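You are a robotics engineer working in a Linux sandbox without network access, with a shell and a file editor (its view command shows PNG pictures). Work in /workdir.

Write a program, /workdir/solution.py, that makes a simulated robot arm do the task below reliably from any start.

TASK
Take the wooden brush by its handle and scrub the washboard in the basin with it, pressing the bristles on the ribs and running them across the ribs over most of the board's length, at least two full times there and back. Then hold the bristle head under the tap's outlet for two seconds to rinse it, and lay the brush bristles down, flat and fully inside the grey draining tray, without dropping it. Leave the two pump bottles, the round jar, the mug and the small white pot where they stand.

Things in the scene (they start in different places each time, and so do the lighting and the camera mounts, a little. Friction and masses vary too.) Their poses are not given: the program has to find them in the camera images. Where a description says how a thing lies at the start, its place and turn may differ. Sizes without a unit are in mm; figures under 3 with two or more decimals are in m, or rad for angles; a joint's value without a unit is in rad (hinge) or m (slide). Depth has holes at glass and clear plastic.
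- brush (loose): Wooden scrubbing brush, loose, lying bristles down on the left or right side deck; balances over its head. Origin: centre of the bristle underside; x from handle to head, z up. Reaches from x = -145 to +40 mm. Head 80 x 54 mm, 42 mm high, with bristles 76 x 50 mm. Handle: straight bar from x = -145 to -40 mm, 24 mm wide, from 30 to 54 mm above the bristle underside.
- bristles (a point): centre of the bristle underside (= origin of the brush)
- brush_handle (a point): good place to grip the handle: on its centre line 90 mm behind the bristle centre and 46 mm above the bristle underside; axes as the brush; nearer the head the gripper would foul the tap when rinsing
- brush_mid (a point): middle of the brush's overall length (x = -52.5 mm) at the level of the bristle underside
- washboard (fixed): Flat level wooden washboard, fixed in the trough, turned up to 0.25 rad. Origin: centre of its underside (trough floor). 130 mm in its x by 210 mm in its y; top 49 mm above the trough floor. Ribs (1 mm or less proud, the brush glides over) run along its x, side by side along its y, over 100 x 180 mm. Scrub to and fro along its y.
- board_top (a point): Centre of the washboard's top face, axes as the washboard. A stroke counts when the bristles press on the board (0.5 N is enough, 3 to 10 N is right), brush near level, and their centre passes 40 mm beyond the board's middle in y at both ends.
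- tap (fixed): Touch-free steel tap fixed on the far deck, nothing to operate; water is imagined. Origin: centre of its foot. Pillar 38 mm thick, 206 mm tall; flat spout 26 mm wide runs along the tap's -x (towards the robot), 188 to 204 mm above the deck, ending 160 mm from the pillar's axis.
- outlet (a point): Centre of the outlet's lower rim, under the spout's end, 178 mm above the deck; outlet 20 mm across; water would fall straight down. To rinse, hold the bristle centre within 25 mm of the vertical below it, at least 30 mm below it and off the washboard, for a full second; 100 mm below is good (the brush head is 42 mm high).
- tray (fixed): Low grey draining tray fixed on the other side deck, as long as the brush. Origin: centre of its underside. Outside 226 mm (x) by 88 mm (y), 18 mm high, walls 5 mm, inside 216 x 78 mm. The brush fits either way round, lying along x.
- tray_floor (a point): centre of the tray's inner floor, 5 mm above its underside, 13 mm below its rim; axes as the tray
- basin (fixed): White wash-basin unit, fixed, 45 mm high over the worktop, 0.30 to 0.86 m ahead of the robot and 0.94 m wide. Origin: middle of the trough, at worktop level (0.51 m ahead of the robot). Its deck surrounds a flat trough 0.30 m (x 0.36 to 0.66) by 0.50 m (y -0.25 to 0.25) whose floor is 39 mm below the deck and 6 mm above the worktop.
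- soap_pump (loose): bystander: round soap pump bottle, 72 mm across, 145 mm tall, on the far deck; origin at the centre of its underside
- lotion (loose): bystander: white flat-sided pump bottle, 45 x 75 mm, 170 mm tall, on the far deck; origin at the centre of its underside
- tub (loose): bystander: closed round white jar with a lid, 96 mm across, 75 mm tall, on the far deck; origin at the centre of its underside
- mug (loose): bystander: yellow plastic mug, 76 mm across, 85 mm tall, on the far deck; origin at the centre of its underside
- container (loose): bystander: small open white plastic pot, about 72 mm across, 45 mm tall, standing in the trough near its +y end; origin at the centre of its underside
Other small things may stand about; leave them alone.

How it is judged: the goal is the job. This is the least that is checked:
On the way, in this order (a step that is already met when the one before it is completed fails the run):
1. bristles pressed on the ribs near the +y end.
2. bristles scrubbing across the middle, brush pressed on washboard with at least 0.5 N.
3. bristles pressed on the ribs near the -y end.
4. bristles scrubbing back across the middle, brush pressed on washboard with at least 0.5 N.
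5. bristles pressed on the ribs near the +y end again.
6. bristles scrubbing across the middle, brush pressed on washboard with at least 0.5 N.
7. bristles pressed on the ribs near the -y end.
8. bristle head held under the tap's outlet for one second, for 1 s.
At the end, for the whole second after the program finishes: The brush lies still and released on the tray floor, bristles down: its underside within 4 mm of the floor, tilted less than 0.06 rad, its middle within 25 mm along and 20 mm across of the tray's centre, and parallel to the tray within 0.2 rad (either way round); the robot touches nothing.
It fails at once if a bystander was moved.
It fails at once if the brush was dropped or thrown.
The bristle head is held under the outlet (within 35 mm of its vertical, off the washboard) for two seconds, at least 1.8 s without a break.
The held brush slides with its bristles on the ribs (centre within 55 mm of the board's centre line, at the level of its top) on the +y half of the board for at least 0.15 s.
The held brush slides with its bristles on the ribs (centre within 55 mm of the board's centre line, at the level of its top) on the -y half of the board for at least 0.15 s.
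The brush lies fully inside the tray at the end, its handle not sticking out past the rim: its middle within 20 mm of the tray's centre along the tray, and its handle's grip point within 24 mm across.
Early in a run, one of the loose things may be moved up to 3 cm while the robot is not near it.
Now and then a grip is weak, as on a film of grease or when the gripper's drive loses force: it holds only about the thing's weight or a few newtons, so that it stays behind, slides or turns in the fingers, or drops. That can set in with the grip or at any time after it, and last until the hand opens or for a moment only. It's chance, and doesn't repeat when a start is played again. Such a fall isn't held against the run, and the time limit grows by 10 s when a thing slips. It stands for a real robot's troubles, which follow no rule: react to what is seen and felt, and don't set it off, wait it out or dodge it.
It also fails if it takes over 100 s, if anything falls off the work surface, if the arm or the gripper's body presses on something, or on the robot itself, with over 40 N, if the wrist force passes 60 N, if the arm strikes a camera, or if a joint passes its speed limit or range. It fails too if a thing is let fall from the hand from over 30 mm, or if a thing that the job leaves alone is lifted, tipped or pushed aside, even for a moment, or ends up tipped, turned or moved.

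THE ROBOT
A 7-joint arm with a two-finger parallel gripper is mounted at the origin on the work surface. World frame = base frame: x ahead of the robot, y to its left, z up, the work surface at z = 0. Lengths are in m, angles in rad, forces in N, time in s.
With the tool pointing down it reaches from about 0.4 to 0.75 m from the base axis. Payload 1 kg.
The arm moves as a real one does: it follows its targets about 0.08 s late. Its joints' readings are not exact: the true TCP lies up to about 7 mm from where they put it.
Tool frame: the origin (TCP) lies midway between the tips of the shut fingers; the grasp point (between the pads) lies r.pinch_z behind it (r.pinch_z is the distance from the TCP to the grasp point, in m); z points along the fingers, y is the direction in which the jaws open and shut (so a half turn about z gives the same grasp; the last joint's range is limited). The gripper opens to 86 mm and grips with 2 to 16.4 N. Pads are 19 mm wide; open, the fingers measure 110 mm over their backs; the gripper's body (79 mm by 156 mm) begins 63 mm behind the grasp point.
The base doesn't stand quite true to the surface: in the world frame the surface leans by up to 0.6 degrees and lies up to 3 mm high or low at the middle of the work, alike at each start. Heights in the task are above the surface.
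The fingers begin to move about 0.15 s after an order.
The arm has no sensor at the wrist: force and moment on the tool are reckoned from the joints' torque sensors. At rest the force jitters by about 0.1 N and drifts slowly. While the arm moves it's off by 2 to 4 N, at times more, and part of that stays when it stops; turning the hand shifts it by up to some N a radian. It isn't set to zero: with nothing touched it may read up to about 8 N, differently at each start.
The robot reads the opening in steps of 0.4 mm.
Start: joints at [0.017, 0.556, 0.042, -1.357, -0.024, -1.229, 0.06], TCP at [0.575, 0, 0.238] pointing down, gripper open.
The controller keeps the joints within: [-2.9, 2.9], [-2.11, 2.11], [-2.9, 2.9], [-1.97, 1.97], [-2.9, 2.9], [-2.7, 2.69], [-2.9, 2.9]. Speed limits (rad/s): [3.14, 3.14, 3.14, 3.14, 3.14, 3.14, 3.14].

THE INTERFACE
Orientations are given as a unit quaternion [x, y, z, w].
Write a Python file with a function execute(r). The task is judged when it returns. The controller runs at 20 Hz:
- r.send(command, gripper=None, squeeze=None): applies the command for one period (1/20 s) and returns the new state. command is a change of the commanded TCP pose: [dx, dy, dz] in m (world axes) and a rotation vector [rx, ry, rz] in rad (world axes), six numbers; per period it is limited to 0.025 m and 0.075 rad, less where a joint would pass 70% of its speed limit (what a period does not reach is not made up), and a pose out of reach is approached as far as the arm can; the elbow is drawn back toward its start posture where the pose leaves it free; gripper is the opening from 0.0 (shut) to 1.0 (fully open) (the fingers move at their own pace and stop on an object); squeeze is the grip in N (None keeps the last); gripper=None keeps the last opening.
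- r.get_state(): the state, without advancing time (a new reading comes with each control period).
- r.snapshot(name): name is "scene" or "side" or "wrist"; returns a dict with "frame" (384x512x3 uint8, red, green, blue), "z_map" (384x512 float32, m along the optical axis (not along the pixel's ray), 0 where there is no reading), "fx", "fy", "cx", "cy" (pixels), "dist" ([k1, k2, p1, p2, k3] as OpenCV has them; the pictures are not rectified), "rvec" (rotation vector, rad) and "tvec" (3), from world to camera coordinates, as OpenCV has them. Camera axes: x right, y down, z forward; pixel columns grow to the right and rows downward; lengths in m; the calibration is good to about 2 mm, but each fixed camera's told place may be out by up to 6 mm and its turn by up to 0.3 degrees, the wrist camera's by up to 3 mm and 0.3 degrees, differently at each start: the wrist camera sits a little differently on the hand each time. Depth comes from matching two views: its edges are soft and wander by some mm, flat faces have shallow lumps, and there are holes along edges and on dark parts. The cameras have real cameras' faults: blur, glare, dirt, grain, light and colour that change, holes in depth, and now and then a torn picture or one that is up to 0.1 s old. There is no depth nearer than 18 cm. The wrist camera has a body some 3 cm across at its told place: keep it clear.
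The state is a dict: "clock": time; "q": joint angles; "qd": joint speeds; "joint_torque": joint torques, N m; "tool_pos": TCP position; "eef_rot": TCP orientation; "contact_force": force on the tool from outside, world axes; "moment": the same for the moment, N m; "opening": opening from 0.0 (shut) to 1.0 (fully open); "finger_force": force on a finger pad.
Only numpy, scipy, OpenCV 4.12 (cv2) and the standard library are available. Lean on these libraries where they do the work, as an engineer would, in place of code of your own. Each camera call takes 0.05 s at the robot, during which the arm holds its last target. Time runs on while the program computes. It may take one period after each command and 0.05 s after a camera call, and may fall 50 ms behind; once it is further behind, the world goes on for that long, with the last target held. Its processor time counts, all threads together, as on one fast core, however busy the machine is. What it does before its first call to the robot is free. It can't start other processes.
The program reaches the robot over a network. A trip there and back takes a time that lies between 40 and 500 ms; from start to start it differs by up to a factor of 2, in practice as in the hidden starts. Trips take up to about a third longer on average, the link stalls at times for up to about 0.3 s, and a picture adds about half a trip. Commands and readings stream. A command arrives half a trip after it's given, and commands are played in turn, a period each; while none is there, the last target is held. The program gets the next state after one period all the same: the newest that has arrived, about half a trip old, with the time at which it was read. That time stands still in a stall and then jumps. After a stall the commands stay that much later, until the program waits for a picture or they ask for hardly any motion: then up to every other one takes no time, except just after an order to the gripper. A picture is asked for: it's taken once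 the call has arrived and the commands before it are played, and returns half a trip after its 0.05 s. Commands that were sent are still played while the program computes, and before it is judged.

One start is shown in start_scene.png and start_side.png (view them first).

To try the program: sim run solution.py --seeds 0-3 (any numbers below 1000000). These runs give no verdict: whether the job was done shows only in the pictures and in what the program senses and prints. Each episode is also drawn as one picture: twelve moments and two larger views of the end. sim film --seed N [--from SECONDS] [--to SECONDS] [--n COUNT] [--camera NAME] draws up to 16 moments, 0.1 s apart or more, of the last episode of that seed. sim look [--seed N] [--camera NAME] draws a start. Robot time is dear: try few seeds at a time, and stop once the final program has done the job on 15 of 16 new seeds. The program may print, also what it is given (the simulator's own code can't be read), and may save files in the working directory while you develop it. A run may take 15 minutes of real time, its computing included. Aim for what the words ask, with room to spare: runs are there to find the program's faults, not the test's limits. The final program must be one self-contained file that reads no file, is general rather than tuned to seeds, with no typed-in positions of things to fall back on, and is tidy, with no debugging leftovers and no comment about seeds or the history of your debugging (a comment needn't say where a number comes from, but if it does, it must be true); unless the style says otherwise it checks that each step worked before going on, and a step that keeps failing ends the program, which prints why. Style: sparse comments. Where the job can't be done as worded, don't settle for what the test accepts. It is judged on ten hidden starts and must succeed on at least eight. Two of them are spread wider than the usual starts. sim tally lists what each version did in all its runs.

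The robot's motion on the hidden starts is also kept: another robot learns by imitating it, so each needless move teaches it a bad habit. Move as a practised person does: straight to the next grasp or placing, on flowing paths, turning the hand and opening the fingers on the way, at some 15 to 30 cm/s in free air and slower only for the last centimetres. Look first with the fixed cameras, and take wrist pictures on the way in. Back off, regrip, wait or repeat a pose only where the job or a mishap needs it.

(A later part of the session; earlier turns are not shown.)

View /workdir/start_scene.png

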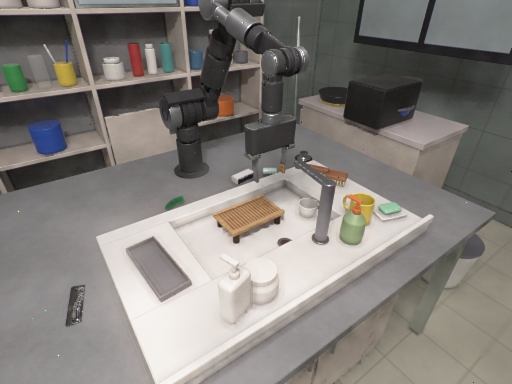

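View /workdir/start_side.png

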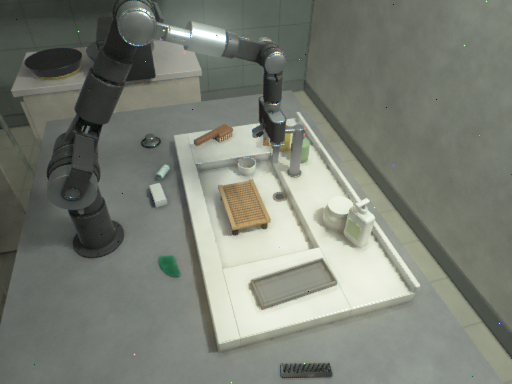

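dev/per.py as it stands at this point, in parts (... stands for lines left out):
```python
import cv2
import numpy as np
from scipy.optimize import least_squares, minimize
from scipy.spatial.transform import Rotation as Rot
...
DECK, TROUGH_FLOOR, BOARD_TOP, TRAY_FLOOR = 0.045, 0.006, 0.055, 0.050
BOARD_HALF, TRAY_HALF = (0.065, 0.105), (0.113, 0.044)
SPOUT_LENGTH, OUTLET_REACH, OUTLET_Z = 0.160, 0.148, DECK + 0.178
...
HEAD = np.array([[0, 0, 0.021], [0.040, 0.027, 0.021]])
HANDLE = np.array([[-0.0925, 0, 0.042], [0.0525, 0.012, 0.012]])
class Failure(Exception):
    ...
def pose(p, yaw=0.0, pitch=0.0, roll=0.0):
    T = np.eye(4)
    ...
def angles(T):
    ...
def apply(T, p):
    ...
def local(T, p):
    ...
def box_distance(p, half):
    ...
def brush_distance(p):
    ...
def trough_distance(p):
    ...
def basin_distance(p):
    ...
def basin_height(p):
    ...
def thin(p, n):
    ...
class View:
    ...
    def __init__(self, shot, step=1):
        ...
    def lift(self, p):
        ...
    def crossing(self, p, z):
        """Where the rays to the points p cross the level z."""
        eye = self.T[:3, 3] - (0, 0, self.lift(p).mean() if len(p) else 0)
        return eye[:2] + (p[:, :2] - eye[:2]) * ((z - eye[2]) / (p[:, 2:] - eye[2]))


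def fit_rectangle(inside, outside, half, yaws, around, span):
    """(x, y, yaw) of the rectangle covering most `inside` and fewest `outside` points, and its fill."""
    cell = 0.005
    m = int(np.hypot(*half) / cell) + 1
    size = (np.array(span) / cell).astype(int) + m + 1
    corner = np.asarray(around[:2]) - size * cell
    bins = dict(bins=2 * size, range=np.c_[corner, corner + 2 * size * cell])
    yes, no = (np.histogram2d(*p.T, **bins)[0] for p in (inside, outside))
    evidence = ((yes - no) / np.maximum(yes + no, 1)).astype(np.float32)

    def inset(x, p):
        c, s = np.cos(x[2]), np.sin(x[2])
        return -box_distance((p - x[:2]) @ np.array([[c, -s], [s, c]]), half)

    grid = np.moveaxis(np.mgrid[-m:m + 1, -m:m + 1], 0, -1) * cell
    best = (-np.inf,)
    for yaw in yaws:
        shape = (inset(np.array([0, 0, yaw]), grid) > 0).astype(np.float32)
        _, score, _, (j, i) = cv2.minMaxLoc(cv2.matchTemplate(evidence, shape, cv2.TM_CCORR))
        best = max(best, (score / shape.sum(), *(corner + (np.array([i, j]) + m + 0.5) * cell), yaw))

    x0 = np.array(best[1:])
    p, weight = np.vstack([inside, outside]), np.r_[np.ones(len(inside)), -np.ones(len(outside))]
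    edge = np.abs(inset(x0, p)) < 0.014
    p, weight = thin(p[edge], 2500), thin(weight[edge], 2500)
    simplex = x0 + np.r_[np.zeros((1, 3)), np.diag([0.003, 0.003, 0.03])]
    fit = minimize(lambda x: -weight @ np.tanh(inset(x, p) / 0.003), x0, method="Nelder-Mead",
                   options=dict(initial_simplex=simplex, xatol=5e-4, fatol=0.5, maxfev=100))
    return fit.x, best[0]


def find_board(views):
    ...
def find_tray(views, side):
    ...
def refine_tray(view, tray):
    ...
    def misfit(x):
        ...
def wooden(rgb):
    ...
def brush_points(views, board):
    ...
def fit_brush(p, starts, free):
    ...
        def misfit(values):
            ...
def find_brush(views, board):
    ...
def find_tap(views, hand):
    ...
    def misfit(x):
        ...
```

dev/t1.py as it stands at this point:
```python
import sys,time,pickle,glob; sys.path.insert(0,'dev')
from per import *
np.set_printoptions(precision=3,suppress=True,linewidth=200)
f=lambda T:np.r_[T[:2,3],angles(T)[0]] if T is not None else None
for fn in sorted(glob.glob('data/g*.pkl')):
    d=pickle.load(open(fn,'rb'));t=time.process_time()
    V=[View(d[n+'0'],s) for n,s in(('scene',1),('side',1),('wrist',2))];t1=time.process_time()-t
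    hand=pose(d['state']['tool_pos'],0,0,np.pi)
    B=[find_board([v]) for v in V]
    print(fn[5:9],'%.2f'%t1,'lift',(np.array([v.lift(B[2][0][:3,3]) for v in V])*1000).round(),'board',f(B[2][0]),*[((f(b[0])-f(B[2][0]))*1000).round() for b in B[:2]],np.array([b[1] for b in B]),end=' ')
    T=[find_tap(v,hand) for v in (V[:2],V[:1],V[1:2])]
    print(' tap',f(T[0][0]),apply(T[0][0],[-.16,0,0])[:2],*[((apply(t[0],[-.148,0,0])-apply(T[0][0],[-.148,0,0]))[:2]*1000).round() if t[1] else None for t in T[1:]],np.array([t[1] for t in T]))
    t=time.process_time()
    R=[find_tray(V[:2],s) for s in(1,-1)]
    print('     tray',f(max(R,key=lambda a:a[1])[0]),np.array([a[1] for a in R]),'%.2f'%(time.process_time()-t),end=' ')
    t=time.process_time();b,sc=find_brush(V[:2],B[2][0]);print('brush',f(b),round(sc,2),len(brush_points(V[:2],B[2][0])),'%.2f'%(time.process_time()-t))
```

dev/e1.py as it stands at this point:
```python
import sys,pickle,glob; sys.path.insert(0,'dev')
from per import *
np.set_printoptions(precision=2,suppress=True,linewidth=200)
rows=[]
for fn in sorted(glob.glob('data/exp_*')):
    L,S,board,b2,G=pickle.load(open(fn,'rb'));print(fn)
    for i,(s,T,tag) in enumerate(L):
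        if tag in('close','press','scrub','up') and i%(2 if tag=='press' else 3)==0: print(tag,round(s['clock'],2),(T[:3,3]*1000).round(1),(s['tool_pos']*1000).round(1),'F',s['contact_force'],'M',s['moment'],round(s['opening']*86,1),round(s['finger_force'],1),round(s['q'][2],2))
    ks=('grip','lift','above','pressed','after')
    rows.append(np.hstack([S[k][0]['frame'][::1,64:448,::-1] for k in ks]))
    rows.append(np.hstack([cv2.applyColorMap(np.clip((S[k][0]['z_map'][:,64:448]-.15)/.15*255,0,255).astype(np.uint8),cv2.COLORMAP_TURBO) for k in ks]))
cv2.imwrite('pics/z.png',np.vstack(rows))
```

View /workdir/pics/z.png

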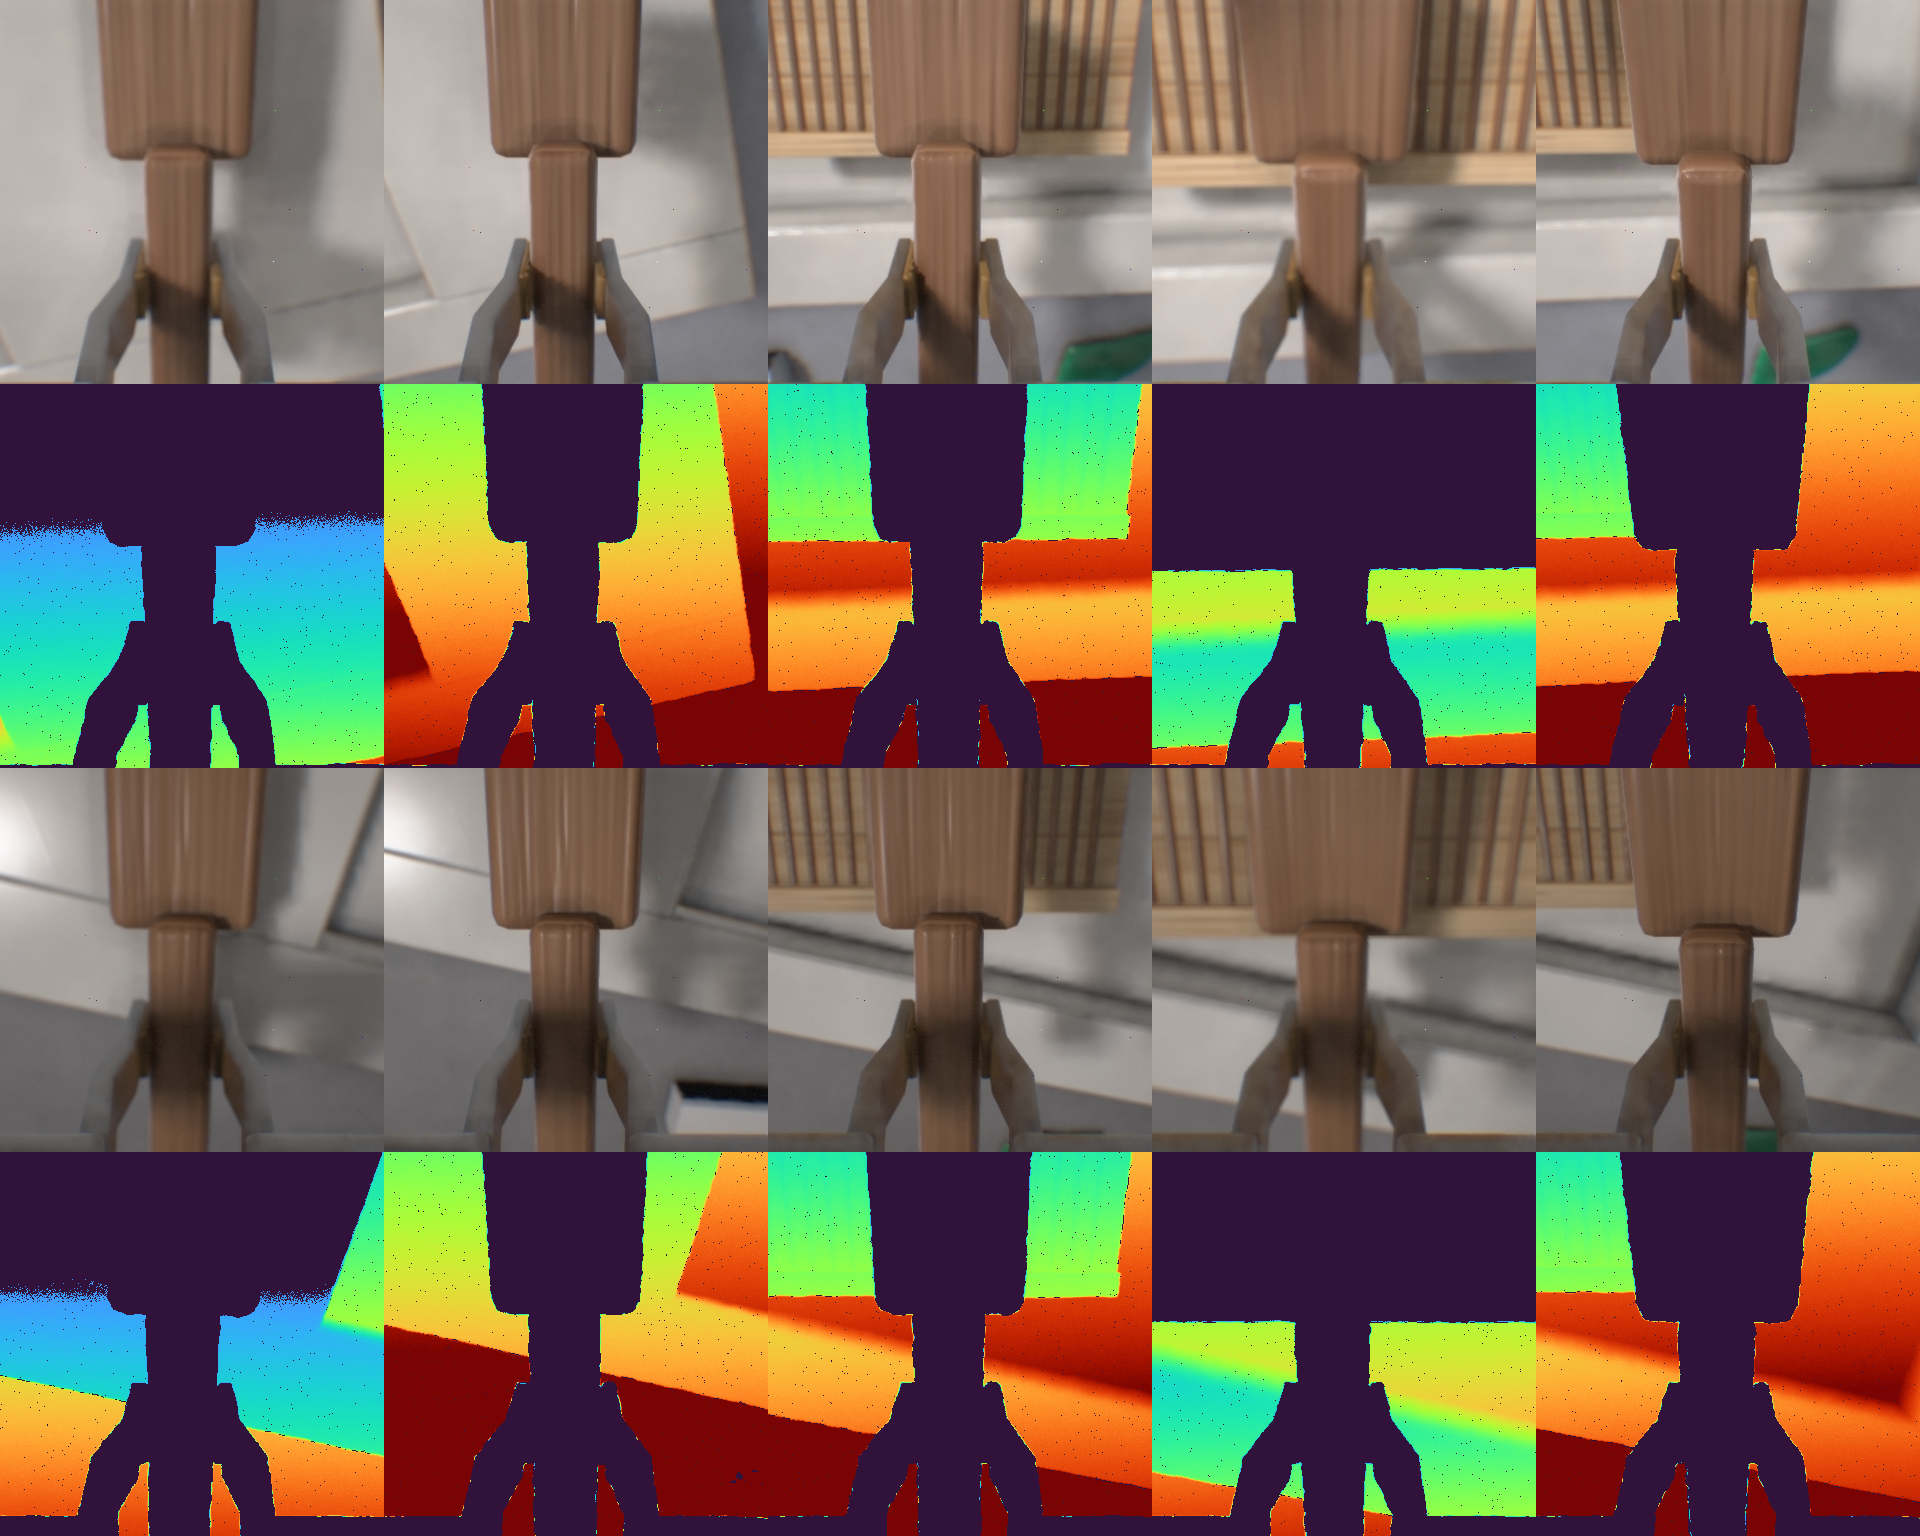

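```bash
cd /workdir; cat > solution.py <<'E'
"""Scrub the washboard with the brush, rinse the brush under the tap and lay it in the tray."""
import cv2
import numpy as np
from scipy.interpolate import BSpline
from scipy.optimize import least_squares, minimize
from scipy.spatial.transform import Rotation as Rot

cv2.setNumThreads(1)

DT = 0.05
UP = np.array([0, 0, 1.0])
START_TCP = (0.575, 0, 0.238)
JAW_SPAN, SQUEEZE, JAWS_APART = 0.086, 16.4, 0.62

DECK, TROUGH_FLOOR, BOARD_TOP, TRAY_FLOOR = 0.045, 0.006, 0.055, 0.050
BOARD_HALF, TRAY_HALF = (0.065, 0.105), (0.113, 0.044)
OUTLET = np.array([-0.148, 0, 0.178])
BRUSH_MID, BRUSH_TOE, GRIP = -0.0525, 0.038, np.array([-0.088, 0, 0.043])

# Boxes as (centre, half size): the brush's and the tap's in their frames, the hand's in the tool frame.
BRUSH = np.array([[[0, 0, 0.021], [0.040, 0.027, 0.021]],
                  [[-0.0925, 0, 0.042], [0.0525, 0.012, 0.012]]])
SPOUT = np.array([[-0.08, 0, 0.196], [0.08, 0.013, 0.008]])
HAND = np.array([[[0, 0, -0.037], [0.012, 0.040, 0.037]],
                 [[0, 0, -0.135], [0.040, 0.078, 0.060]],
                 [[0, 0, -0.270], [0.045, 0.045, 0.090]],
                 [[0.086, 0, -0.1445], [0.017, 0.017, 0.017]]])
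CORNERS = np.array([[x, y, z] for x in (-1, 1) for y in (-1, 1) for z in (-1, 1)])

SPEED, ACCELERATION, TURN_RATE = 0.26, 0.8, 1.0
CLEARANCE = 0.025
STROKE, STROKE_TIME, STROKES, PRESS = 0.063, 1.15, 5, 5.0
RINSE_DEPTH, RINSE_TIME = 0.095, 2.4


class Failure(Exception):
    """The job cannot go on."""


class Mishap(Exception):
    """The brush has to be picked up afresh."""


# ---------------------------------------------------------------- geometry

def pose(p, yaw=0.0, pitch=0.0, roll=0.0):
    T = np.eye(4)
    T[:3, :3] = Rot.from_euler("ZYX", [yaw, pitch, roll]).as_matrix()
    T[:3, 3] = p
    return T


DOWN = pose((0, 0, 0), roll=np.pi)


def angles(T):
    return Rot.from_matrix(T[:3, :3]).as_euler("ZYX")


def shifted(T, d):
    T = T.copy()
    T[:3, 3] += d
    return T


def apply(T, p):
    return np.asarray(p) @ T[:3, :3].T + T[:3, 3]


def local(T, p):
    return (np.asarray(p) - T[:3, 3]) @ T[:3, :3]


def difference(A, B):
    """Shift and rotation vector from pose A to pose B."""
    return np.r_[B[:3, 3] - A[:3, 3], Rot.from_matrix(B[:3, :3] @ A[:3, :3].T).as_rotvec()]


def box_distance(p, half):
    d = np.abs(p) - half
    return np.linalg.norm(np.maximum(d, 0), axis=-1) + np.minimum(d.max(-1), 0)


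def body_distance(p, boxes):
    return box_distance(p[:, None] - boxes[:, 0], boxes[:, 1]).min(1)


def trough_distance(p):
    return box_distance(p[..., :2] - (0.51, 0), (0.15, 0.25))


def basin_distance(p):
    return box_distance(p[..., :2] - (0.58, 0), (0.28, 0.47))


def basin_height(p, margin=0.0):
    return np.where(trough_distance(p) < -margin, TROUGH_FLOOR, np.where(basin_distance(p) < margin, DECK, 0.0))


def ground_height(p, board, margin):
    on_board = box_distance(local(board, p)[:, :2], BOARD_HALF) < margin
    return np.where(on_board, BOARD_TOP, basin_height(p, margin))


def thin(p, n):
    return p[::max(1, len(p) // n)]


# ---------------------------------------------------------------- seeing

class View:
    """A picture as points over the basin, their heights levelled on the basin's flat faces."""

    def __init__(self, shot, step):
        self.z = z = shot["z_map"]
        self.K = np.array([[shot["fx"], 0, shot["cx"]], [0, shot["fy"], shot["cy"]], [0, 0, 1]])
        self.eye = np.eye(4)
        self.eye[:3, :3] = Rot.from_rotvec(np.array(shot["rvec"])).as_matrix().T
        self.eye[:3, 3] = -self.eye[:3, :3] @ shot["tvec"]

        kernel = np.ones((3, 3), np.uint8)
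        spread = cv2.dilate(z, kernel) - cv2.erode(np.where(z > 0, z, np.float32(9)), kernel)
        good = (z > 0) & (z < 1.9) & (spread < 0.006 + 0.016 * z)
        vu = np.argwhere(good[::step, ::step]) * step
        self.usable = len(vu) > 500
        if not self.usable:
            return
        rays = cv2.undistortPoints(vu[:, None, ::-1].astype(np.float32), self.K, np.array(shot["dist"], float))
        p = apply(self.eye, np.c_[rays[:, 0], np.ones(len(vu))] * z[vu[:, 0], vu[:, 1], None])
        keep = (p[:, 0] > 0.2) & (p[:, 0] < 0.84) & (np.abs(p[:, 1]) < 0.6) & (p[:, 2] < 0.4)
        self.p, self.vu = p[keep], vu[keep]
        rgb = cv2.blur(shot["frame"], (3, 3))[self.vu[:, 0], self.vu[:, 1]] + np.float32(4)

        p, tint = thin(self.p, 4000), thin(rgb, 4000)
        rise = p[:, 2] - basin_height(p)
        flat = (np.abs(trough_distance(p)) > 0.015) & (basin_distance(p) < -0.015) & (np.abs(rise) < 0.022)
        self.usable = flat.sum() > 60
        if not self.usable:
            return
        self.centre = p[flat, :2].mean(0)
        A = np.c_[p[:, :2] - self.centre, np.ones(len(p))]
        self.plane = np.array([0, 0, np.median(rise[flat])])
        for gate in (0.006, 0.004, 0.003, 0.0025):
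            on = flat & (np.abs(rise - A @ self.plane) < gate)
            self.plane = np.linalg.lstsq(A[on], rise[on], rcond=None)[0]
        self.p[:, 2] -= self.lift(self.p)
        self.rgb = rgb / np.median(tint[on], axis=0)

    def lift(self, p):
        """How far above its drawn height this camera sees the basin at p."""
        return (p[..., :2] - self.centre) @ self.plane[:2] + self.plane[2]

    def unlevelled(self, T):
        return shifted(T, UP * self.lift(T[:3, 3]))

    def crossing(self, p, z):
        """Where the rays to the points p cross the level z."""
        eye = self.eye[:3, 3] - UP * self.plane[2]
        return eye[:2] + (p[:, :2] - eye[:2]) * ((z - eye[2]) / (p[:, 2:] - eye[2]))

    def paint(self, image, T, boxes, value):
        """Fill the outlines of boxes posed at T."""
        for centre, half in boxes:
            q = local(self.eye, apply(T, centre + CORNERS * half)) @ self.K.T
            uv = np.clip(q[:, :2] / np.maximum(q[:, 2:], 0.02), -1500, 2000)
            cv2.fillConvexPoly(image, cv2.convexHull(np.int32(uv * 16)), value, shift=4)
        return image


def fit_rectangle(inside, outside, half, yaws, around, span):
    """(x, y, yaw) of the rectangle that covers most `inside` and fewest `outside` points, and its fill."""
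    cell = 0.005
    m = int(np.hypot(*half) / cell) + 1
    size = (np.array(span) / cell).astype(int) + m + 1
    corner = np.asarray(around[:2]) - size * cell
    yes, no = (np.histogram2d(*p.T, bins=2 * size, range=np.c_[corner, corner + 2 * size * cell])[0]
               for p in (inside, outside))
    evidence = ((yes - no) / np.maximum(yes + no, 1)).astype(np.float32)

    def inset(x, p):
        c, s = np.cos(x[2]), np.sin(x[2])
        return -box_distance((p - x[:2]) @ np.array([[c, -s], [s, c]]), half)

    grid = np.moveaxis(np.mgrid[-m:m + 1, -m:m + 1], 0, -1) * cell
    best = (-np.inf,)
    for yaw in yaws:
        shape = (inset(np.array([0, 0, yaw]), grid) > 0).astype(np.float32)
        _, score, _, (j, i) = cv2.minMaxLoc(cv2.matchTemplate(evidence, shape, cv2.TM_CCORR))
        best = max(best, (score / shape.sum(), *(corner + (np.array([i, j]) + m + 0.5) * cell), yaw))

    x0 = np.array(best[1:])
    p, weight = np.vstack([inside, outside]), np.r_[np.ones(len(inside)), -np.ones(len(outside))]
    edge = np.abs(inset(x0, p)) < 0.014
    p, weight = thin(p[edge], 2000), thin(weight[edge], 2000)
    simplex = x0 + np.r_[np.zeros((1, 3)), np.diag([0.003, 0.003, 0.03])]
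    fit = minimize(lambda x: -weight @ np.tanh(inset(x, p) / 0.003), x0, method="Nelder-Mead",
                   options=dict(initial_simplex=simplex, xatol=5e-4, fatol=0.5, maxfev=80))
    return fit.x, best[0]


def find_board(views, around=(0.51, 0), span=(0.11, 0.17), yaws=np.arange(-0.48, 0.5, 0.06)):
    inside, outside = [], []
    for v in views:
        p = v.p[(trough_distance(v.p) < 0.05) & (v.p[:, 2] < BOARD_TOP + 0.009)]
        top = (p[:, 2] > BOARD_TOP - 0.007) & (trough_distance(p) < 0)
        xy = v.crossing(p, BOARD_TOP - 0.003)
        inside.append(xy[top])
        outside.append(xy[~top])
    x, fill = fit_rectangle(np.vstack(inside), np.vstack(outside), BOARD_HALF, yaws, around, span)
    return pose((x[0], x[1], BOARD_TOP), x[2]), fill


def find_tray(views, side):
    inside, outside = [], []
    for v in views:
        near = side * v.p[:, 1] > 0.2
        p, shade = v.p[near], v.rgb[near].mean(1)
        h = p[:, 2] - DECK
        tray = (h > 0.001) & (h < 0.024) & ((shade < 0.72) | (h > 0.01)) & (trough_distance(p) > -0.01)
        inside.append(p[tray, :2])
        outside.append(p[~tray & (h < 0.004), :2])
    x, fill = fit_rectangle(np.vstack(inside), np.vstack(outside), TRAY_HALF, np.arange(-0.7, 0.71, 0.07),
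                            (0.53, 0.35 * side), (0.17, 0.10))
    return pose((x[0], x[1], TRAY_FLOOR), x[2]), fill


def fit_rim(view, tray):
    """The tray from its rim in a close view, and the share of rim points that agree."""
    q = local(tray, view.p)
    p = thin(view.p[(np.abs(q[:, 2] - 0.0135) < 0.005) & (box_distance(q[:, :2], TRAY_HALF) < 0.025)], 700)
    if len(p) < 80:
        return tray, 0.0
    x0 = x = np.array([*tray[:2, 3], angles(tray)[0]])

    def misfit(x):
        off_rim = box_distance(local(pose((x[0], x[1], 0), x[2]), p)[:, :2], TRAY_HALF) + 0.0025
        return np.r_[off_rim, 0.1 * (x - x0)[:2]]

    for scale in (0.01, 0.002):
        fit = least_squares(misfit, x, loss="cauchy", f_scale=scale, x_scale=(1, 1, 10), max_nfev=15)
        x = fit.x
    return pose((x[0], x[1], TRAY_FLOOR), x[2]), np.mean(np.abs(fit.fun) < 0.004)


def find_tap(views, hand):
    p = np.vstack([v.p[(v.p[:, 2] > DECK + 0.13) & (v.p[:, 2] < DECK + 0.215)] for v in views])
    p = p[(np.abs(p[:, 1]) < 0.3) & (np.abs(local(hand, p)[:, 0]) > 0.025)]
    shaft, spout = p[(p[:, 2] < DECK + 0.184) & (p[:, 0] > 0.66)], thin(p[p[:, 2] > DECK + 0.186], 700)
    above_bottles = shaft[shaft[:, 2] > DECK + 0.174]
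    if len(above_bottles) < 10:
        return None, 0.0
    centre = np.median(above_bottles[:, :2], axis=0)
    shaft = thin(shaft[np.linalg.norm(shaft[:, :2] - centre, axis=1) < 0.04], 400)
    arm = centre - spout[:, :2]
    use = (arm[:, 0] > 0.045) & (np.linalg.norm(arm, axis=1) < 0.18)
    if use.sum() < 20 or len(shaft) < 20:
        return None, 0.0

    def misfit(x):
        q = local(pose((x[0], x[1], DECK), x[2]), spout[use])
        return np.r_[np.linalg.norm(shaft[:, :2] - x[:2], axis=1) - 0.019, box_distance(q - SPOUT[0], SPOUT[1])]

    sight = centre - views[0].eye[:2, 3]
    x0 = (*(centre + 0.015 * sight / np.linalg.norm(sight)), np.median(np.arctan2(arm[use, 1], arm[use, 0])))
    fit = least_squares(misfit, x0, loss="cauchy", f_scale=0.003, x_scale=(1, 1, 8), max_nfev=25)
    return pose((fit.x[0], fit.x[1], DECK), fit.x[2]), np.mean(np.abs(fit.fun) < 0.006)


def find_obstacles(views, tap):
    """Points on the tap and on whatever stands on the far deck."""
    p = np.vstack([v.p[(v.p[:, 0] > 0.65) & (v.p[:, 2] > DECK + 0.028) & ~wooden(v.rgb)] for v in views])
    p = p[(p[:, 2] < DECK + 0.18) & (p[:, 0] < 0.80)]
    _, first, count = np.unique((p // 0.015) @ (1, 1e3, 1e6), return_index=True, return_counts=True)
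    spout = [(x, y, z) for x in np.linspace(-0.16, 0.02, 13) for y in (-0.013, 0.013) for z in (0.178, 0.204)]
    return np.vstack([p[first[count >= 3]], apply(tap, spout)])


def wooden(rgb):
    r, g, b = rgb.T
    return (r > 1.17 * g) & (r > 1.28 * b) & (g < 1.75 * b) & (r - g > 0.6 * (g - b))


def fit_brush(p, starts, free):
    """The best fit of the brush's surface to p, varying the first `free` of (x, y, z, yaw, pitch, roll)."""
    fits = []
    for start in starts:
        def placed(x):
            return pose(x[:3], *x[3:], *start[free:])

        fit = least_squares(lambda x: body_distance(local(placed(x), p), BRUSH), start[:free], loss="soft_l1",
                            f_scale=0.002, x_scale=(1, 1, 1, 12, 12, 30)[:free], max_nfev=15, xtol=1e-4)
        fits.append((fit.cost, placed(fit.x), np.mean(np.abs(fit.fun) < 0.004)))
    return min(fits, key=lambda fit: fit[0])[1:]


def find_brush(views, board, close):
    """The brush's pose from the largest wood-coloured patch, and the share of it that agrees."""
    p = np.vstack([v.p[wooden(v.rgb)] for v in views])
    p = p[(p[:, 2] > ground_height(p, board, 0.008) + 0.012) & (p[:, 2] < 0.16) & (p[:, 0] < 0.74)]
    if len(p) < 30:
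        return None, 0.0
    i, j = ((p[:, :2] - p[:, :2].min(0)) / 0.005).astype(int).T
    grid = np.zeros((i.max() + 1, j.max() + 1), np.uint8)
    grid[i, j] = 1
    labels = cv2.connectedComponents(cv2.dilate(grid, np.ones((3, 3), np.uint8)))[1]
    p = thin(p[labels[i, j] == np.bincount(labels[grid > 0]).argmax()], 300)
    if len(p) < 30:
        return None, 0.0

    middle = p.mean(0)
    axis = np.linalg.svd(p - middle, full_matrices=False)[2][0]

    def starts(rolls, tilted):
        for a in (axis, -axis):
            for roll in rolls:
                turn = np.arctan2(a[1], a[0]), -np.arcsin(a[2]) * tilted, roll
                yield np.r_[apply(pose(middle - UP * 0.012, *turn), (0.04, 0, -0.032)), turn]

    brush, share = fit_brush(p, starts([0], 0), 4)
    if close and share < 0.93:
        brush, share = fit_brush(p, starts([0, np.pi / 2, -np.pi / 2, np.pi], 1), 6)
    return brush, share


def grip_pose(pinch_z, slide=0.0, sink=0.0, droop=0.0, aside=0.0):
    """The tool's pose in the frame of a brush that has slid, sunk and drooped in the fingers."""
    return pose(GRIP + (-slide, aside, sink), pitch=-droop) @ shifted(DOWN, -UP * pinch_z)


def find_grip(view, hand, pinch_z, board, tap, guess):
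    """(slide, sink, droop, aside) of the held brush from its outline, and how well that matches.

    The brush is too near the wrist camera for depth, so it shows as a hole; a drooping head stands above the ground.
    """
    seen = (view.z == 0).astype(np.uint8)
    q = local(hand, view.p)
    hanging = ((np.linalg.norm(q, axis=1) < 0.15) & (np.abs(q[:, 1]) < 0.035)
               & (view.p[:, 2] > ground_height(view.p, board, 0.012) + 0.024))
    patch = np.zeros_like(seen)
    patch[view.vu[hanging, 0], view.vu[hanging, 1]] = 1
    seen = cv2.medianBlur(seen | cv2.morphologyEx(patch, cv2.MORPH_CLOSE, np.ones((5, 5), np.uint8)), 5)

    judged = view.paint(np.zeros_like(seen), hand, [((0.06, 0, 0.05), (0.12, 0.045, 0.07))], 1)
    view.paint(judged, hand, [((0, 0, -0.04), (0.015, 0.06, 0.044))], 0)
    view.paint(judged, tap, [(SPOUT[0] - (0, 0, 0.005), SPOUT[1] + 0.014)], 0)
    seen &= judged

    def mismatch(x):
        drawn = view.paint(np.zeros_like(seen), hand @ np.linalg.inv(grip_pose(pinch_z, *x)), BRUSH, 1) & judged
        return cv2.countNonZero(drawn ^ seen) / max(cv2.countNonZero(drawn | seen), 1)

    def cost(x):
        return mismatch(x) + 100 * (x[1] ** 2 + x[3] ** 2)

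    x0 = np.array(guess, float)
    if cost(x0) > 0.15:
        x0 = np.array(min(((slide, 0, droop, x0[3]) for slide in np.arange(-0.03, 0.05, 0.015)
                           for droop in np.arange(-0.45, 1.7, 0.15)), key=cost))
    simplex = x0 + np.r_[np.zeros((1, 4)), np.diag([0.003, 0.003, 0.06, 0.002])]
    x = minimize(cost, x0, method="Nelder-Mead", options=dict(initial_simplex=simplex, maxfev=90)).x
    return x, 1 - mismatch(x)


# ---------------------------------------------------------------- moving

def curve(start, via, goal, n):
    """n tool poses on a spline from start to goal that rounds the corners at `via`."""
    control = np.array([start[:3, 3], *via, goal[:3, 3]])
    k = min(2, len(control) - 1)
    knots = np.r_[[0] * k, np.linspace(0, 1, len(control) - k + 1), [1] * k]
    p = BSpline(knots, control, k)(np.linspace(0, 1, 300))
    s = np.r_[0, np.cumsum(np.linalg.norm(np.diff(p, axis=0), axis=1) + 1e-9)]
    u = np.linspace(0, 1, n)
    turn = np.clip((u - 0.08) / 0.8, 0, 1)
    turn = turn * turn * (3 - 2 * turn)
    poses = np.tile(np.eye(4), (n, 1, 1))
    poses[:, :3, 3] = np.column_stack([np.interp(u * s[-1], s, c) for c in p.T])
    # Blending yaw as a number, not by the shortest way, keeps the last joint inside its range.
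    a, b = angles(start @ DOWN), angles(goal @ DOWN)
    poses[:, :3, :3] = Rot.from_euler("ZYX", a + np.outer(turn, b - a)).as_matrix() @ DOWN[:3, :3]
    return poses


def timed(poses, speed, final_speed=0.0):
    """The path `poses` as one pose per control period, within the limits on speed and acceleration."""
    p, turns = poses[:, :3, 3], Rot.from_matrix(poses[:, :3, :3])
    step = np.diff(p, axis=0)
    radius = np.linalg.norm(p[:, :2], axis=1)
    # Near the base the elbow has to swing wide for every centimetre inward.
    inward = np.abs(np.diff(radius)) * np.where(radius[1:] < 0.45, 2.0, 0.0)
    turning = (turns[1:] * turns[:-1].inv()).magnitude() * SPEED / TURN_RATE
    ds = np.max([np.linalg.norm(step, axis=1), inward, turning], axis=0) + 1e-7
    bend = np.linalg.norm(np.diff(step / ds[:, None], axis=0), axis=1) / ds[1:]
    v = np.r_[0, np.minimum(speed, np.sqrt(1.3 * ACCELERATION / (bend + 1e-6))), final_speed]
    for i in range(1, len(v)):
        v[i] = min(v[i], np.sqrt(v[i - 1] ** 2 + 2 * ACCELERATION * ds[i - 1]))
    for i in range(len(v) - 2, -1, -1):
        v[i] = min(v[i], np.sqrt(v[i + 1] ** 2 + 2 * ACCELERATION * ds[i]))
    t = np.r_[0, np.cumsum(2 * ds / (v[1:] + v[:-1]))]
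    index = np.interp(np.arange(-2, t[-1] / DT + 4) * DT, t, np.arange(len(t)))
    index = np.convolve(index, np.ones(4) / 4, "valid")
    for i, w in zip(*np.divmod(np.minimum(index, len(t) - 1 - 1e-9), 1)):
        T = (1 - w) * poses[int(i)] + w * poses[int(i) + 1]
        T[:3, :3] = Rot.from_matrix(T[:3, :3]).as_matrix()
        yield T


class Arm:
    """Keeps track of the commanded tool pose and watches grip and force at every step."""

    def __init__(self, r):
        self.r = r
        self.state = r.get_state()
        self.command = shifted(DOWN, START_TCP)
        self.rest_force = np.array(self.state["contact_force"])
        self.holding = False

    @property
    def tool(self):
        T = np.eye(4)
        T[:3, :3] = Rot.from_quat(np.array(self.state["eef_rot"])).as_matrix()
        T[:3, 3] = self.state["tool_pos"]
        return T

    @property
    def gap(self):
        return self.state["opening"] * JAW_SPAN

    @property
    def push(self):
        return self.state["contact_force"][2]

    def step(self, T, gripper=None, squeeze=None):
        self.state = self.r.send(difference(self.command, T), gripper=gripper, squeeze=squeeze)
        self.command = T
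        if self.holding and self.gap < 0.014:
            self.holding = False
            raise Mishap("the brush has left the fingers")

    def hold(self, seconds):
        for _ in range(round(seconds / DT)):
            self.step(self.command)

    def follow(self, poses, speed=SPEED, jaws=None):
        path = list(timed(poses, speed))
        for i, T in enumerate(path):
            self.step(T, jaws if i >= len(path) // 2 else None)
            if np.linalg.norm(self.state["contact_force"] - self.rest_force) > 22:
                self.back_off()
                raise Mishap("the hand ran into something")

    def move(self, goal, via=(), speed=SPEED, jaws=None):
        self.follow(curve(self.command, via, goal, 80), speed, jaws)

    def back_off(self):
        for T in timed(curve(self.command, (), shifted(self.tool, UP * 0.01), 20), SPEED):
            self.step(T)

    def touch_down(self, goal, via=(), short=0.007, beyond=0.012):
        """Go to just above `goal`, then creep down until contact is felt. Returns the free force reading."""
        self.move(shifted(goal, UP * short), via, speed=0.15)
        readings = [self.push]
        while self.command[2, 3] > goal[2, 3] - beyond:
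            self.step(shifted(self.command, -UP * 0.012 * DT))
            readings.append(self.push)
            free = np.median(readings[:8])
            if len(readings) > 4 and min(readings[-2:]) > free + 2.0:
                return free
        return None

    def fingers(self, opening, squeeze=None):
        """Order the fingers and wait until they are there or squeeze something."""
        self.step(self.command, opening, squeeze)
        for _ in range(40):
            self.step(self.command)
            if abs(self.state["opening"] - opening) < 0.12 or (opening == 0 and self.state["finger_force"] > 12):
                break

    def look(self, *cameras):
        views = []
        for camera in cameras:
            for _ in range(4):
                view = View(self.r.snapshot(camera), 2 if camera == "wrist" else 1)
                if view.usable:
                    break
            else:
                raise Failure(f"the {camera} camera does not show the basin")
            views.append(view)
        self.state = self.r.get_state()
        return views

    def wrist_view(self):
        self.hold(0.15)
        view, = self.look("wrist")
        # What the controller could not reach is not made up, so the command may have fallen short.
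        if np.linalg.norm(difference(self.command, self.tool) * (1, 1, 1, 0.15, 0.15, 0.15)) > 0.006:
            self.hold(0.4)
            self.command = self.tool
            view, = self.look("wrist")
        return view


# ---------------------------------------------------------------- the job

class Job:
    def __init__(self, r):
        self.arm = Arm(r)
        self.pinch_z = r.pinch_z
        self.grip = np.zeros(4)
        self.strokes = 0
        self.brush = None

    def run(self):
        self.survey()
        steps = [self.scrub, self.rinse, self.stow]
        for _ in range(6):
            try:
                self.pick()
                while steps:
                    steps[0]()
                    steps.pop(0)
                return
            except Mishap as mishap:
                print(f"{self.arm.state['clock']:.1f} s: {mishap}")
                self.let_go()
        raise Failure("the brush could not be kept in hand")

    def survey(self):
        for _ in range(4):
            views = self.arm.look("scene", "side")
            self.board, board = find_board(views)
            self.tap, tap = find_tap(views, self.arm.tool)
            self.brush, brush = find_brush(views, self.board, close=False)
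            self.tray, tray = find_tray(views, -np.sign(self.brush[1, 3])) if brush else (None, 0)
            found = {"washboard": board > 0.5, "tap": tap > 0.6, "brush": brush > 0.35, "tray": tray > 0.15}
            if all(found.values()):
                self.obstacles = find_obstacles(views, self.tap)
                return
        raise Failure("cannot find the " + ", ".join(name for name in found if not found[name]))

    def tool_for(self, brush):
        return brush @ grip_pose(self.pinch_z, *self.grip)

    def held_brush(self, tool):
        return tool @ np.linalg.inv(grip_pose(self.pinch_z, *self.grip))

    def upright_tool_for(self, brush):
        """As tool_for, with the hand kept upright however the brush sits in it."""
        return self.tool_for(brush @ pose((0, 0, 0), pitch=self.grip[2]))

    def clearance(self, tools):
        to_brush = self.held_brush(np.eye(4))
        gaps = []
        for tool in tools:
            near = self.obstacles[np.linalg.norm(self.obstacles[:, :2] - tool[:2, 3], axis=1) < 0.18]
            gap = body_distance(local(tool, near), HAND).min(initial=1)
            if self.arm.holding:
                gap = min(gap, body_distance(local(tool @ to_brush, near), BRUSH).min(initial=1))
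            gaps.append(gap)
        return np.array(gaps)

    def travel(self, goal, leave=(), jaws=None):
        """Move to goal on the most direct arc that keeps clear of the tap and the bystanders."""
        start = self.arm.command
        first = [start[:3, 3] + d for d in leave]
        a, b = (first or [start[:3, 3]])[-1], goal[:3, 3]
        best = None
        for back, rise in ((0, 0), (0.025, 0), (0, 0.03), (0.05, 0), (0.03, 0.03), (0.08, 0), (0.06, 0.06),
                           (0.12, 0), (0.12, 0.08), (0.17, 0.03)):
            via = first + [a + w * (b - a) + (-back, 0, rise) for w in (0.25, 0.75)]
            tools = curve(start, via, goal, 20)
            gaps = self.clearance(tools)
            s = np.linspace(0, 1, 20) * np.linalg.norm(np.diff(tools[:, :3, 3], axis=0), axis=1).sum()
            wanted = np.minimum(CLEARANCE, np.minimum(gaps[0] + 0.1 * s, gaps[-1] + 0.1 * s[::-1]))
            lack = (wanted - gaps).max()
            if best is None or lack < best[0] - 0.002:
                best = lack, via
            if lack < 0.003:
                break
        self.arm.move(goal, best[1], jaws=jaws)

    def check_grip(self, rest):
        """See how the brush sits in the fingers; if it has slipped, lay it down at `rest` for a new grip."""
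        for _ in range(2):
            view = self.arm.wrist_view()
            grip, match = find_grip(view, self.arm.tool, self.pinch_z, self.board, self.tap, self.grip)
            slide, sink, droop, _ = grip
            if match > 0.75 and abs(slide) < 0.014 and abs(sink) < 0.01 and -0.4 < droop < 0.2:
                self.grip = grip
                return view
            if match > 0.75:
                break
        if match > 0.4:
            self.grip = grip
        self.lay_down(rest)
        raise Mishap("the brush has slipped in the fingers")

    def pick(self):
        arm = self.arm
        self.grip = np.zeros(4)
        for _ in range(3):
            if self.brush is None:
                self.brush, _ = find_brush(arm.look("scene", "side"), self.board, close=False)
            if self.brush is None:
                self.travel(shifted(DOWN, (0.44, 0, 0.28)), leave=[UP * 0.05])
                continue
            above = shifted(self.tool_for(pose(self.brush[:3, 3], angles(self.brush)[0])), UP * 0.095)
            way = np.linalg.norm(difference(arm.command, above)[:2])
            # Straight up first: the fingers may stand beside the spout or astride the handle.
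            self.travel(above, [UP * 0.015, UP * 0.045] if way > 0.03 else [], jaws=JAWS_APART)
            view = arm.wrist_view()
            brush, share = find_brush([view], self.board, close=True)
            seen_from = self.brush
            self.brush = view.unlevelled(brush) if share > 0.7 else None
            if self.brush is not None and np.linalg.norm(self.brush[:2, 3] - seen_from[:2, 3]) < 0.06:
                break
        else:
            raise Failure("cannot find the brush")
        if self.brush[2, 2] < 0.7:
            raise Failure("the brush has fallen over and cannot be gripped bristles down")

        rest = self.brush
        grasp = self.tool_for(rest)
        arm.move(grasp, [grasp[:3, 3] - grasp[:3, 2] * 0.055], speed=0.2)
        arm.fingers(0.0, SQUEEZE)
        self.brush = None
        if not 0.018 < arm.gap < 0.031:
            raise Mishap("the fingers have missed the handle")
        arm.holding = True
        lifted = pose((*rest[:2, 3], max(rest[2, 3], DECK) + 0.035), angles(rest)[0])
        arm.move(self.tool_for(lifted), [grasp[:3, 3] + UP * 0.025], speed=0.2)
        self.check_grip(rest)

    def lay_down(self, rest):
        """Set the brush flat at `rest` and open the fingers; a drooping one lands on its toe and swivels flat."""
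        arm = self.arm
        if self.grip[2] > 0.2:
            def on_toe(droop):
                self.grip[2] = droop
                toe = np.array([BRUSH_TOE, 0, 0])
                return self.tool_for(rest @ pose(toe, pitch=droop) @ pose(-toe))

            arc = np.array([on_toe(droop) for droop in np.linspace(self.grip[2], 0, 40)])
            if np.linalg.norm(difference(arm.command, arc[0])[:2]) > 0.04:
                high = shifted(arc[0], UP * 0.02)
                self.travel(high, [UP * max(high[2, 3] - arm.command[2, 3], 0.0)])
            arm.move(arc[0], speed=0.12)
            arm.step(arm.command, squeeze=6.0)
            arm.follow(arc, speed=0.12)
        else:
            self.grip[2] = max(self.grip[2], -0.2)
            goal = self.tool_for(rest)
            if np.linalg.norm(difference(arm.command, goal)[:2]) > 0.1:
                self.travel(shifted(goal, UP * 0.04))
            height = arm.command[2, 3] - goal[2, 3]
            if arm.touch_down(goal, [goal[:3, 3] + UP * 0.7 * height]) is None:
                print("no contact felt on laying the brush down")
        arm.holding = False
        arm.fingers(JAWS_APART)
        self.brush = rest

    def let_go(self):
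        """After a mishap: have the hand open and empty, the brush lying somewhere."""
        arm = self.arm
        if arm.holding:
            try:
                self.check_grip(self.scrub_lane())
                self.lay_down(self.scrub_lane())
            except Mishap as mishap:
                print(f"{arm.state['clock']:.1f} s: {mishap}")
        if arm.holding:
            raise Failure("cannot set the brush down")
        if arm.gap < 0.035:
            arm.fingers(JAWS_APART)

    def scrub_lane(self):
        """The middle of the strokes: on the board's centre line, or as near as the spout lets the camera come."""
        for back in np.arange(0, 0.036, 0.005):
            lane = self.board @ pose((-back, 0, 0))
            tools = [lane @ pose((0, y, 0)) @ grip_pose(self.pinch_z) for y in np.linspace(-STROKE, STROKE, 7)]
            if self.clearance(tools).min() > 0.02:
                break
        return lane

    def scrub(self):
        arm = self.arm
        lane = self.scrub_lane()
        side = 1 if local(lane, arm.command[:3, 3])[1] > 0 else -1
        self.travel(shifted(self.tool_for(lane @ pose((0, side * STROKE, 0))), UP * 0.035), [UP * 0.015])
        view = self.check_grip(lane)
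        board, fill = find_board([view], self.board[:3, 3], (0.012, 0.012), [angles(self.board)[0]])
        if fill > 0.1 and np.linalg.norm(difference(self.board, board) * (1, 1, 0, 0, 0, 0.2)) < 0.022:
            lane = board @ np.linalg.inv(self.board) @ lane
        lane = view.unlevelled(lane)

        def tool_at(y):
            return self.tool_for(lane @ pose((0, y, 0)))

        free = arm.touch_down(tool_at(side * STROKE))
        if free is None:
            self.release_on(lane, "the bristles do not press on the board")
        touch = depth = lane[2, 3] - self.held_brush(arm.command)[2, 3]

        periods = round(STROKE_TIME / DT)
        for _ in range(STROKES + 4):
            forces = []
            for i in range(1, periods + 1):
                force = arm.push - free
                forces.append(force)
                depth += np.clip(PRESS - force, -4, 5) * 0.0004 * DT
                arm.step(shifted(tool_at(side * STROKE * np.cos(np.pi * i / periods)), -UP * depth))
                if depth > touch + 0.012:
                    self.release_on(lane, "the brush gives way in the fingers")
            side = -side
            self.strokes += np.mean(np.array(forces) > 1.5) > 0.8
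            if self.strokes >= STROKES:
                return
        self.release_on(lane, "the bristles do not stay on the ribs")

    def release_on(self, surface, why):
        """Let go of a brush whose bristles are already at the surface."""
        p = self.held_brush(self.arm.command)[:3, 3]
        self.brush = pose((p[0], p[1], surface[2, 3]), angles(surface)[0])
        self.arm.holding = False
        raise Mishap(why)

    def rinse(self):
        arm = self.arm
        yaw = (angles(self.board)[0] + angles(self.tray)[0]) / 2
        goal = self.upright_tool_for(pose(apply(self.tap, OUTLET) - UP * RINSE_DEPTH, yaw))
        self.travel(goal, [UP * 0.01, UP * max(goal[2, 3] - arm.command[2, 3] - 0.01, 0.02)])
        self.check_grip(self.scrub_lane())
        until = arm.state["clock"] + RINSE_TIME - 0.6
        # A bystander may have been moved since the first look.
        self.obstacles = find_obstacles(arm.look("scene"), self.tap)
        while arm.state["clock"] < until - 0.5:
            arm.hold(DT)
        self.check_grip(self.scrub_lane())
        if np.linalg.norm(self.held_brush(arm.tool)[:2, 3] - apply(self.tap, OUTLET)[:2]) > 0.018:
            raise Mishap("the bristles were not under the outlet")

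    def stow(self):
        arm = self.arm

        def place(tray):
            return tray @ pose((-BRUSH_MID, 0, 0))

        goal = self.tool_for(place(self.tray))
        way = arm.command[1, 3] - goal[1, 3]
        self.travel(shifted(goal, (0, np.clip(way, -0.045, 0.045), 0.06)))
        for _ in range(3):
            view = self.check_grip(place(self.tray))
            tray, share = fit_rim(view, self.tray)
            if share > 0.6:
                break
        else:
            print("the tray's rim is not seen from the wrist; going by the fixed cameras")
            tray = self.tray
        self.lay_down(place(view.unlevelled(tray)))
        self.tray = tray

        arm.move(shifted(arm.command, UP * 0.095))
        for _ in range(2):
            view = arm.wrist_view()
            brush, share = find_brush([view], self.board, close=True)
            if share > 0.7:
                break
        else:
            self.brush = None
            raise Mishap("the brush is not seen in the tray")
        self.brush = brush
        rim, share = fit_rim(view, tray)
        lie = np.linalg.inv(rim if share > 0.6 else tray) @ brush
        along, across, height = apply(lie, (BRUSH_MID, 0, 0))
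        if abs(along) > 0.017 or abs(across) > 0.015 or abs(height) > 0.006 or lie[2, 2] < np.cos(0.08):
            raise Mishap("the brush does not lie flat in the tray")


def execute(r):
    try:
        Job(r).run()
        print("done")
    except Failure as failure:
        print("stopped:", failure)
E
cat > dev/wrap.py <<'E'

# ---- dev wrapper
import pickle as _pk, traceback as _tb, time as _tm
_exec=execute
_LOG={'steps':[],'shots':[],'calls':[]}
_cur={}
def _f(T):
    return None if T is None else np.r_[T[:3,3]*1000,angles(T)].round(3).tolist() if np.shape(T)==(4,4) else np.round(T,4).tolist()
def _spy(name):
    g=globals()[name]
    def w(*a,**k):
        t=_tm.process_time();o=g(*a,**k)
        line='%5.1f %s %s %.2f (%.0f ms)'%(_cur['job'].arm.state['clock'],name,[round(x,1) if abs(x)>5 else x for x in _f(o[0])] if o[0] is not None else None,o[1],(_tm.process_time()-t)*1000)
        _LOG['calls'].append(line)
        return o
    globals()[name]=w
for _n in('find_board','find_tap','find_tray','fit_rim','find_brush','find_grip'):_spy(_n)
def _tag(cls,name):
    g=getattr(cls,name)
    def w(self,*a,**k):
        old=_cur.get('tag','');_cur['tag']=old+'/'+name
        try:return g(self,*a,**k)
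        finally:_cur['tag']=old
    setattr(cls,name,w)
for _n in('pick','scrub','rinse','stow','lay_down','let_go','travel'):_tag(Job,_n)
for _n in('touch_down','fingers'):_tag(Arm,_n)
_init=Job.__init__
def _i(self,r):_init(self,r);_cur['job']=self
Job.__init__=_i
class _R:
    def __init__(s,r):s.r=r;s.pinch_z=r.pinch_z;s.f=None;s.n=0
    def get_state(s):return s.r.get_state()
    def send(s,c,gripper=None,squeeze=None):
        if FAULT:squeeze=FAULT(s,_cur.get('tag',''),gripper,squeeze)
        st=s.r.send(c,gripper=gripper,squeeze=squeeze)
        _LOG['steps'].append((st,_cur['job'].arm.command,_cur.get('tag',''),np.array(c)));return st
    def snapshot(s,n):
        x=s.r.snapshot(n);_LOG['shots'].append((n,x,s.r.get_state(),_cur.get('tag','')));return x
FAULT=None
#FAULT
def execute(r):
    try:_exec(_R(r))
    except Exception:print(_tb.format_exc())
    j=_cur['job'];_LOG['job']={k:v for k,v in j.__dict__.items() if k!='arm'}
    key='%d'%(abs(_LOG['shots'][0][1]['tvec'][0])*1e6)
    print('log',key);print('\n'.join(_LOG['calls']))
    _pk.dump(_LOG,open('/workdir/data/run_%s.pkl'%key,'wb'))
E
cat > dev/go.sh <<'E'
cd /workdir; cat solution.py dev/wrap.py > dev/w.py; sim run dev/w.py --seeds $1
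E
cat > dev/t3.py <<'E'
import sys,time,pickle,glob; sys.path.insert(0,'.')
from solution import *
np.set_printoptions(precision=4,suppress=True,linewidth=200)
for fn in sorted(glob.glob('data/exp_*')):
    L,S,board,b2,G=pickle.load(open(fn,'rb'))
    def tool(s):
        T=np.eye(4);T[:3,:3]=Rot.from_quat(s['eef_rot']).as_matrix();T[:3,3]=s['tool_pos'];return T
    V=[View(S[n][0],1) for n in('scene','side')];tap,sc=find_tap(V,tool(S['scene'][1]));print(sc,len(find_obstacles(V,tap)),find_brush(V,board,False)[1])
    t=time.process_time();b,sc=find_brush([View(S['pre'][0],2)],board,True);print(b[:3,3],angles(b),sc,b2[:3,3],time.process_time()-t)
    for k in('lift','above','after'):
        t=time.process_time();v=View(S[k][0],2);print(k,*find_grip(v,tool(S[k][1]),.0115,board,tap,np.zeros(4)),time.process_time()-t,v.lift(board[:3,3]))
E
python3 dev/t3.py
```

```text
0.9821428571428571 353 0.9603960396039604
[ 0.5021 -0.3791  0.0447] [-0.3016  0.      0.    ] 1.0 [ 0.5019 -0.3789  0.0423] 0.15804455099999992
lift [-0.0019  0.002   0.0969 -0.001 ] 0.9854847071021254 0.052775170999999954 0.0027264123225235895
above [-0.0017  0.0027  0.0764 -0.0013] 0.9862109482996959 0.05270334600000015 -0.001500883307871674
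after [-0.0015 -0.0008 -0.1139 -0.0009] 0.986752403917716 0.050495909000000117 -0.0007354501812974885
0.9881796690307328 386 0.751004016064257
[0.4044 0.3269 0.045 ] [0.2141 0.     0.    ] 1.0 [0.4041 0.3273 0.0411] 0.16737924599999987
lift [-0.0037  0.0014  0.0808 -0.    ] 0.9865087642566363 0.05001676899999996 -0.002162759480092105
above [-0.0033  0.0028  0.0527 -0.0004] 0.9874035903135631 0.05356016200000013 -0.004350803328813384
after [-0.0038  0.0011 -0.1424  0.0001] 0.9875462209732289 0.05110793799999991 -0.003414482068250753
```

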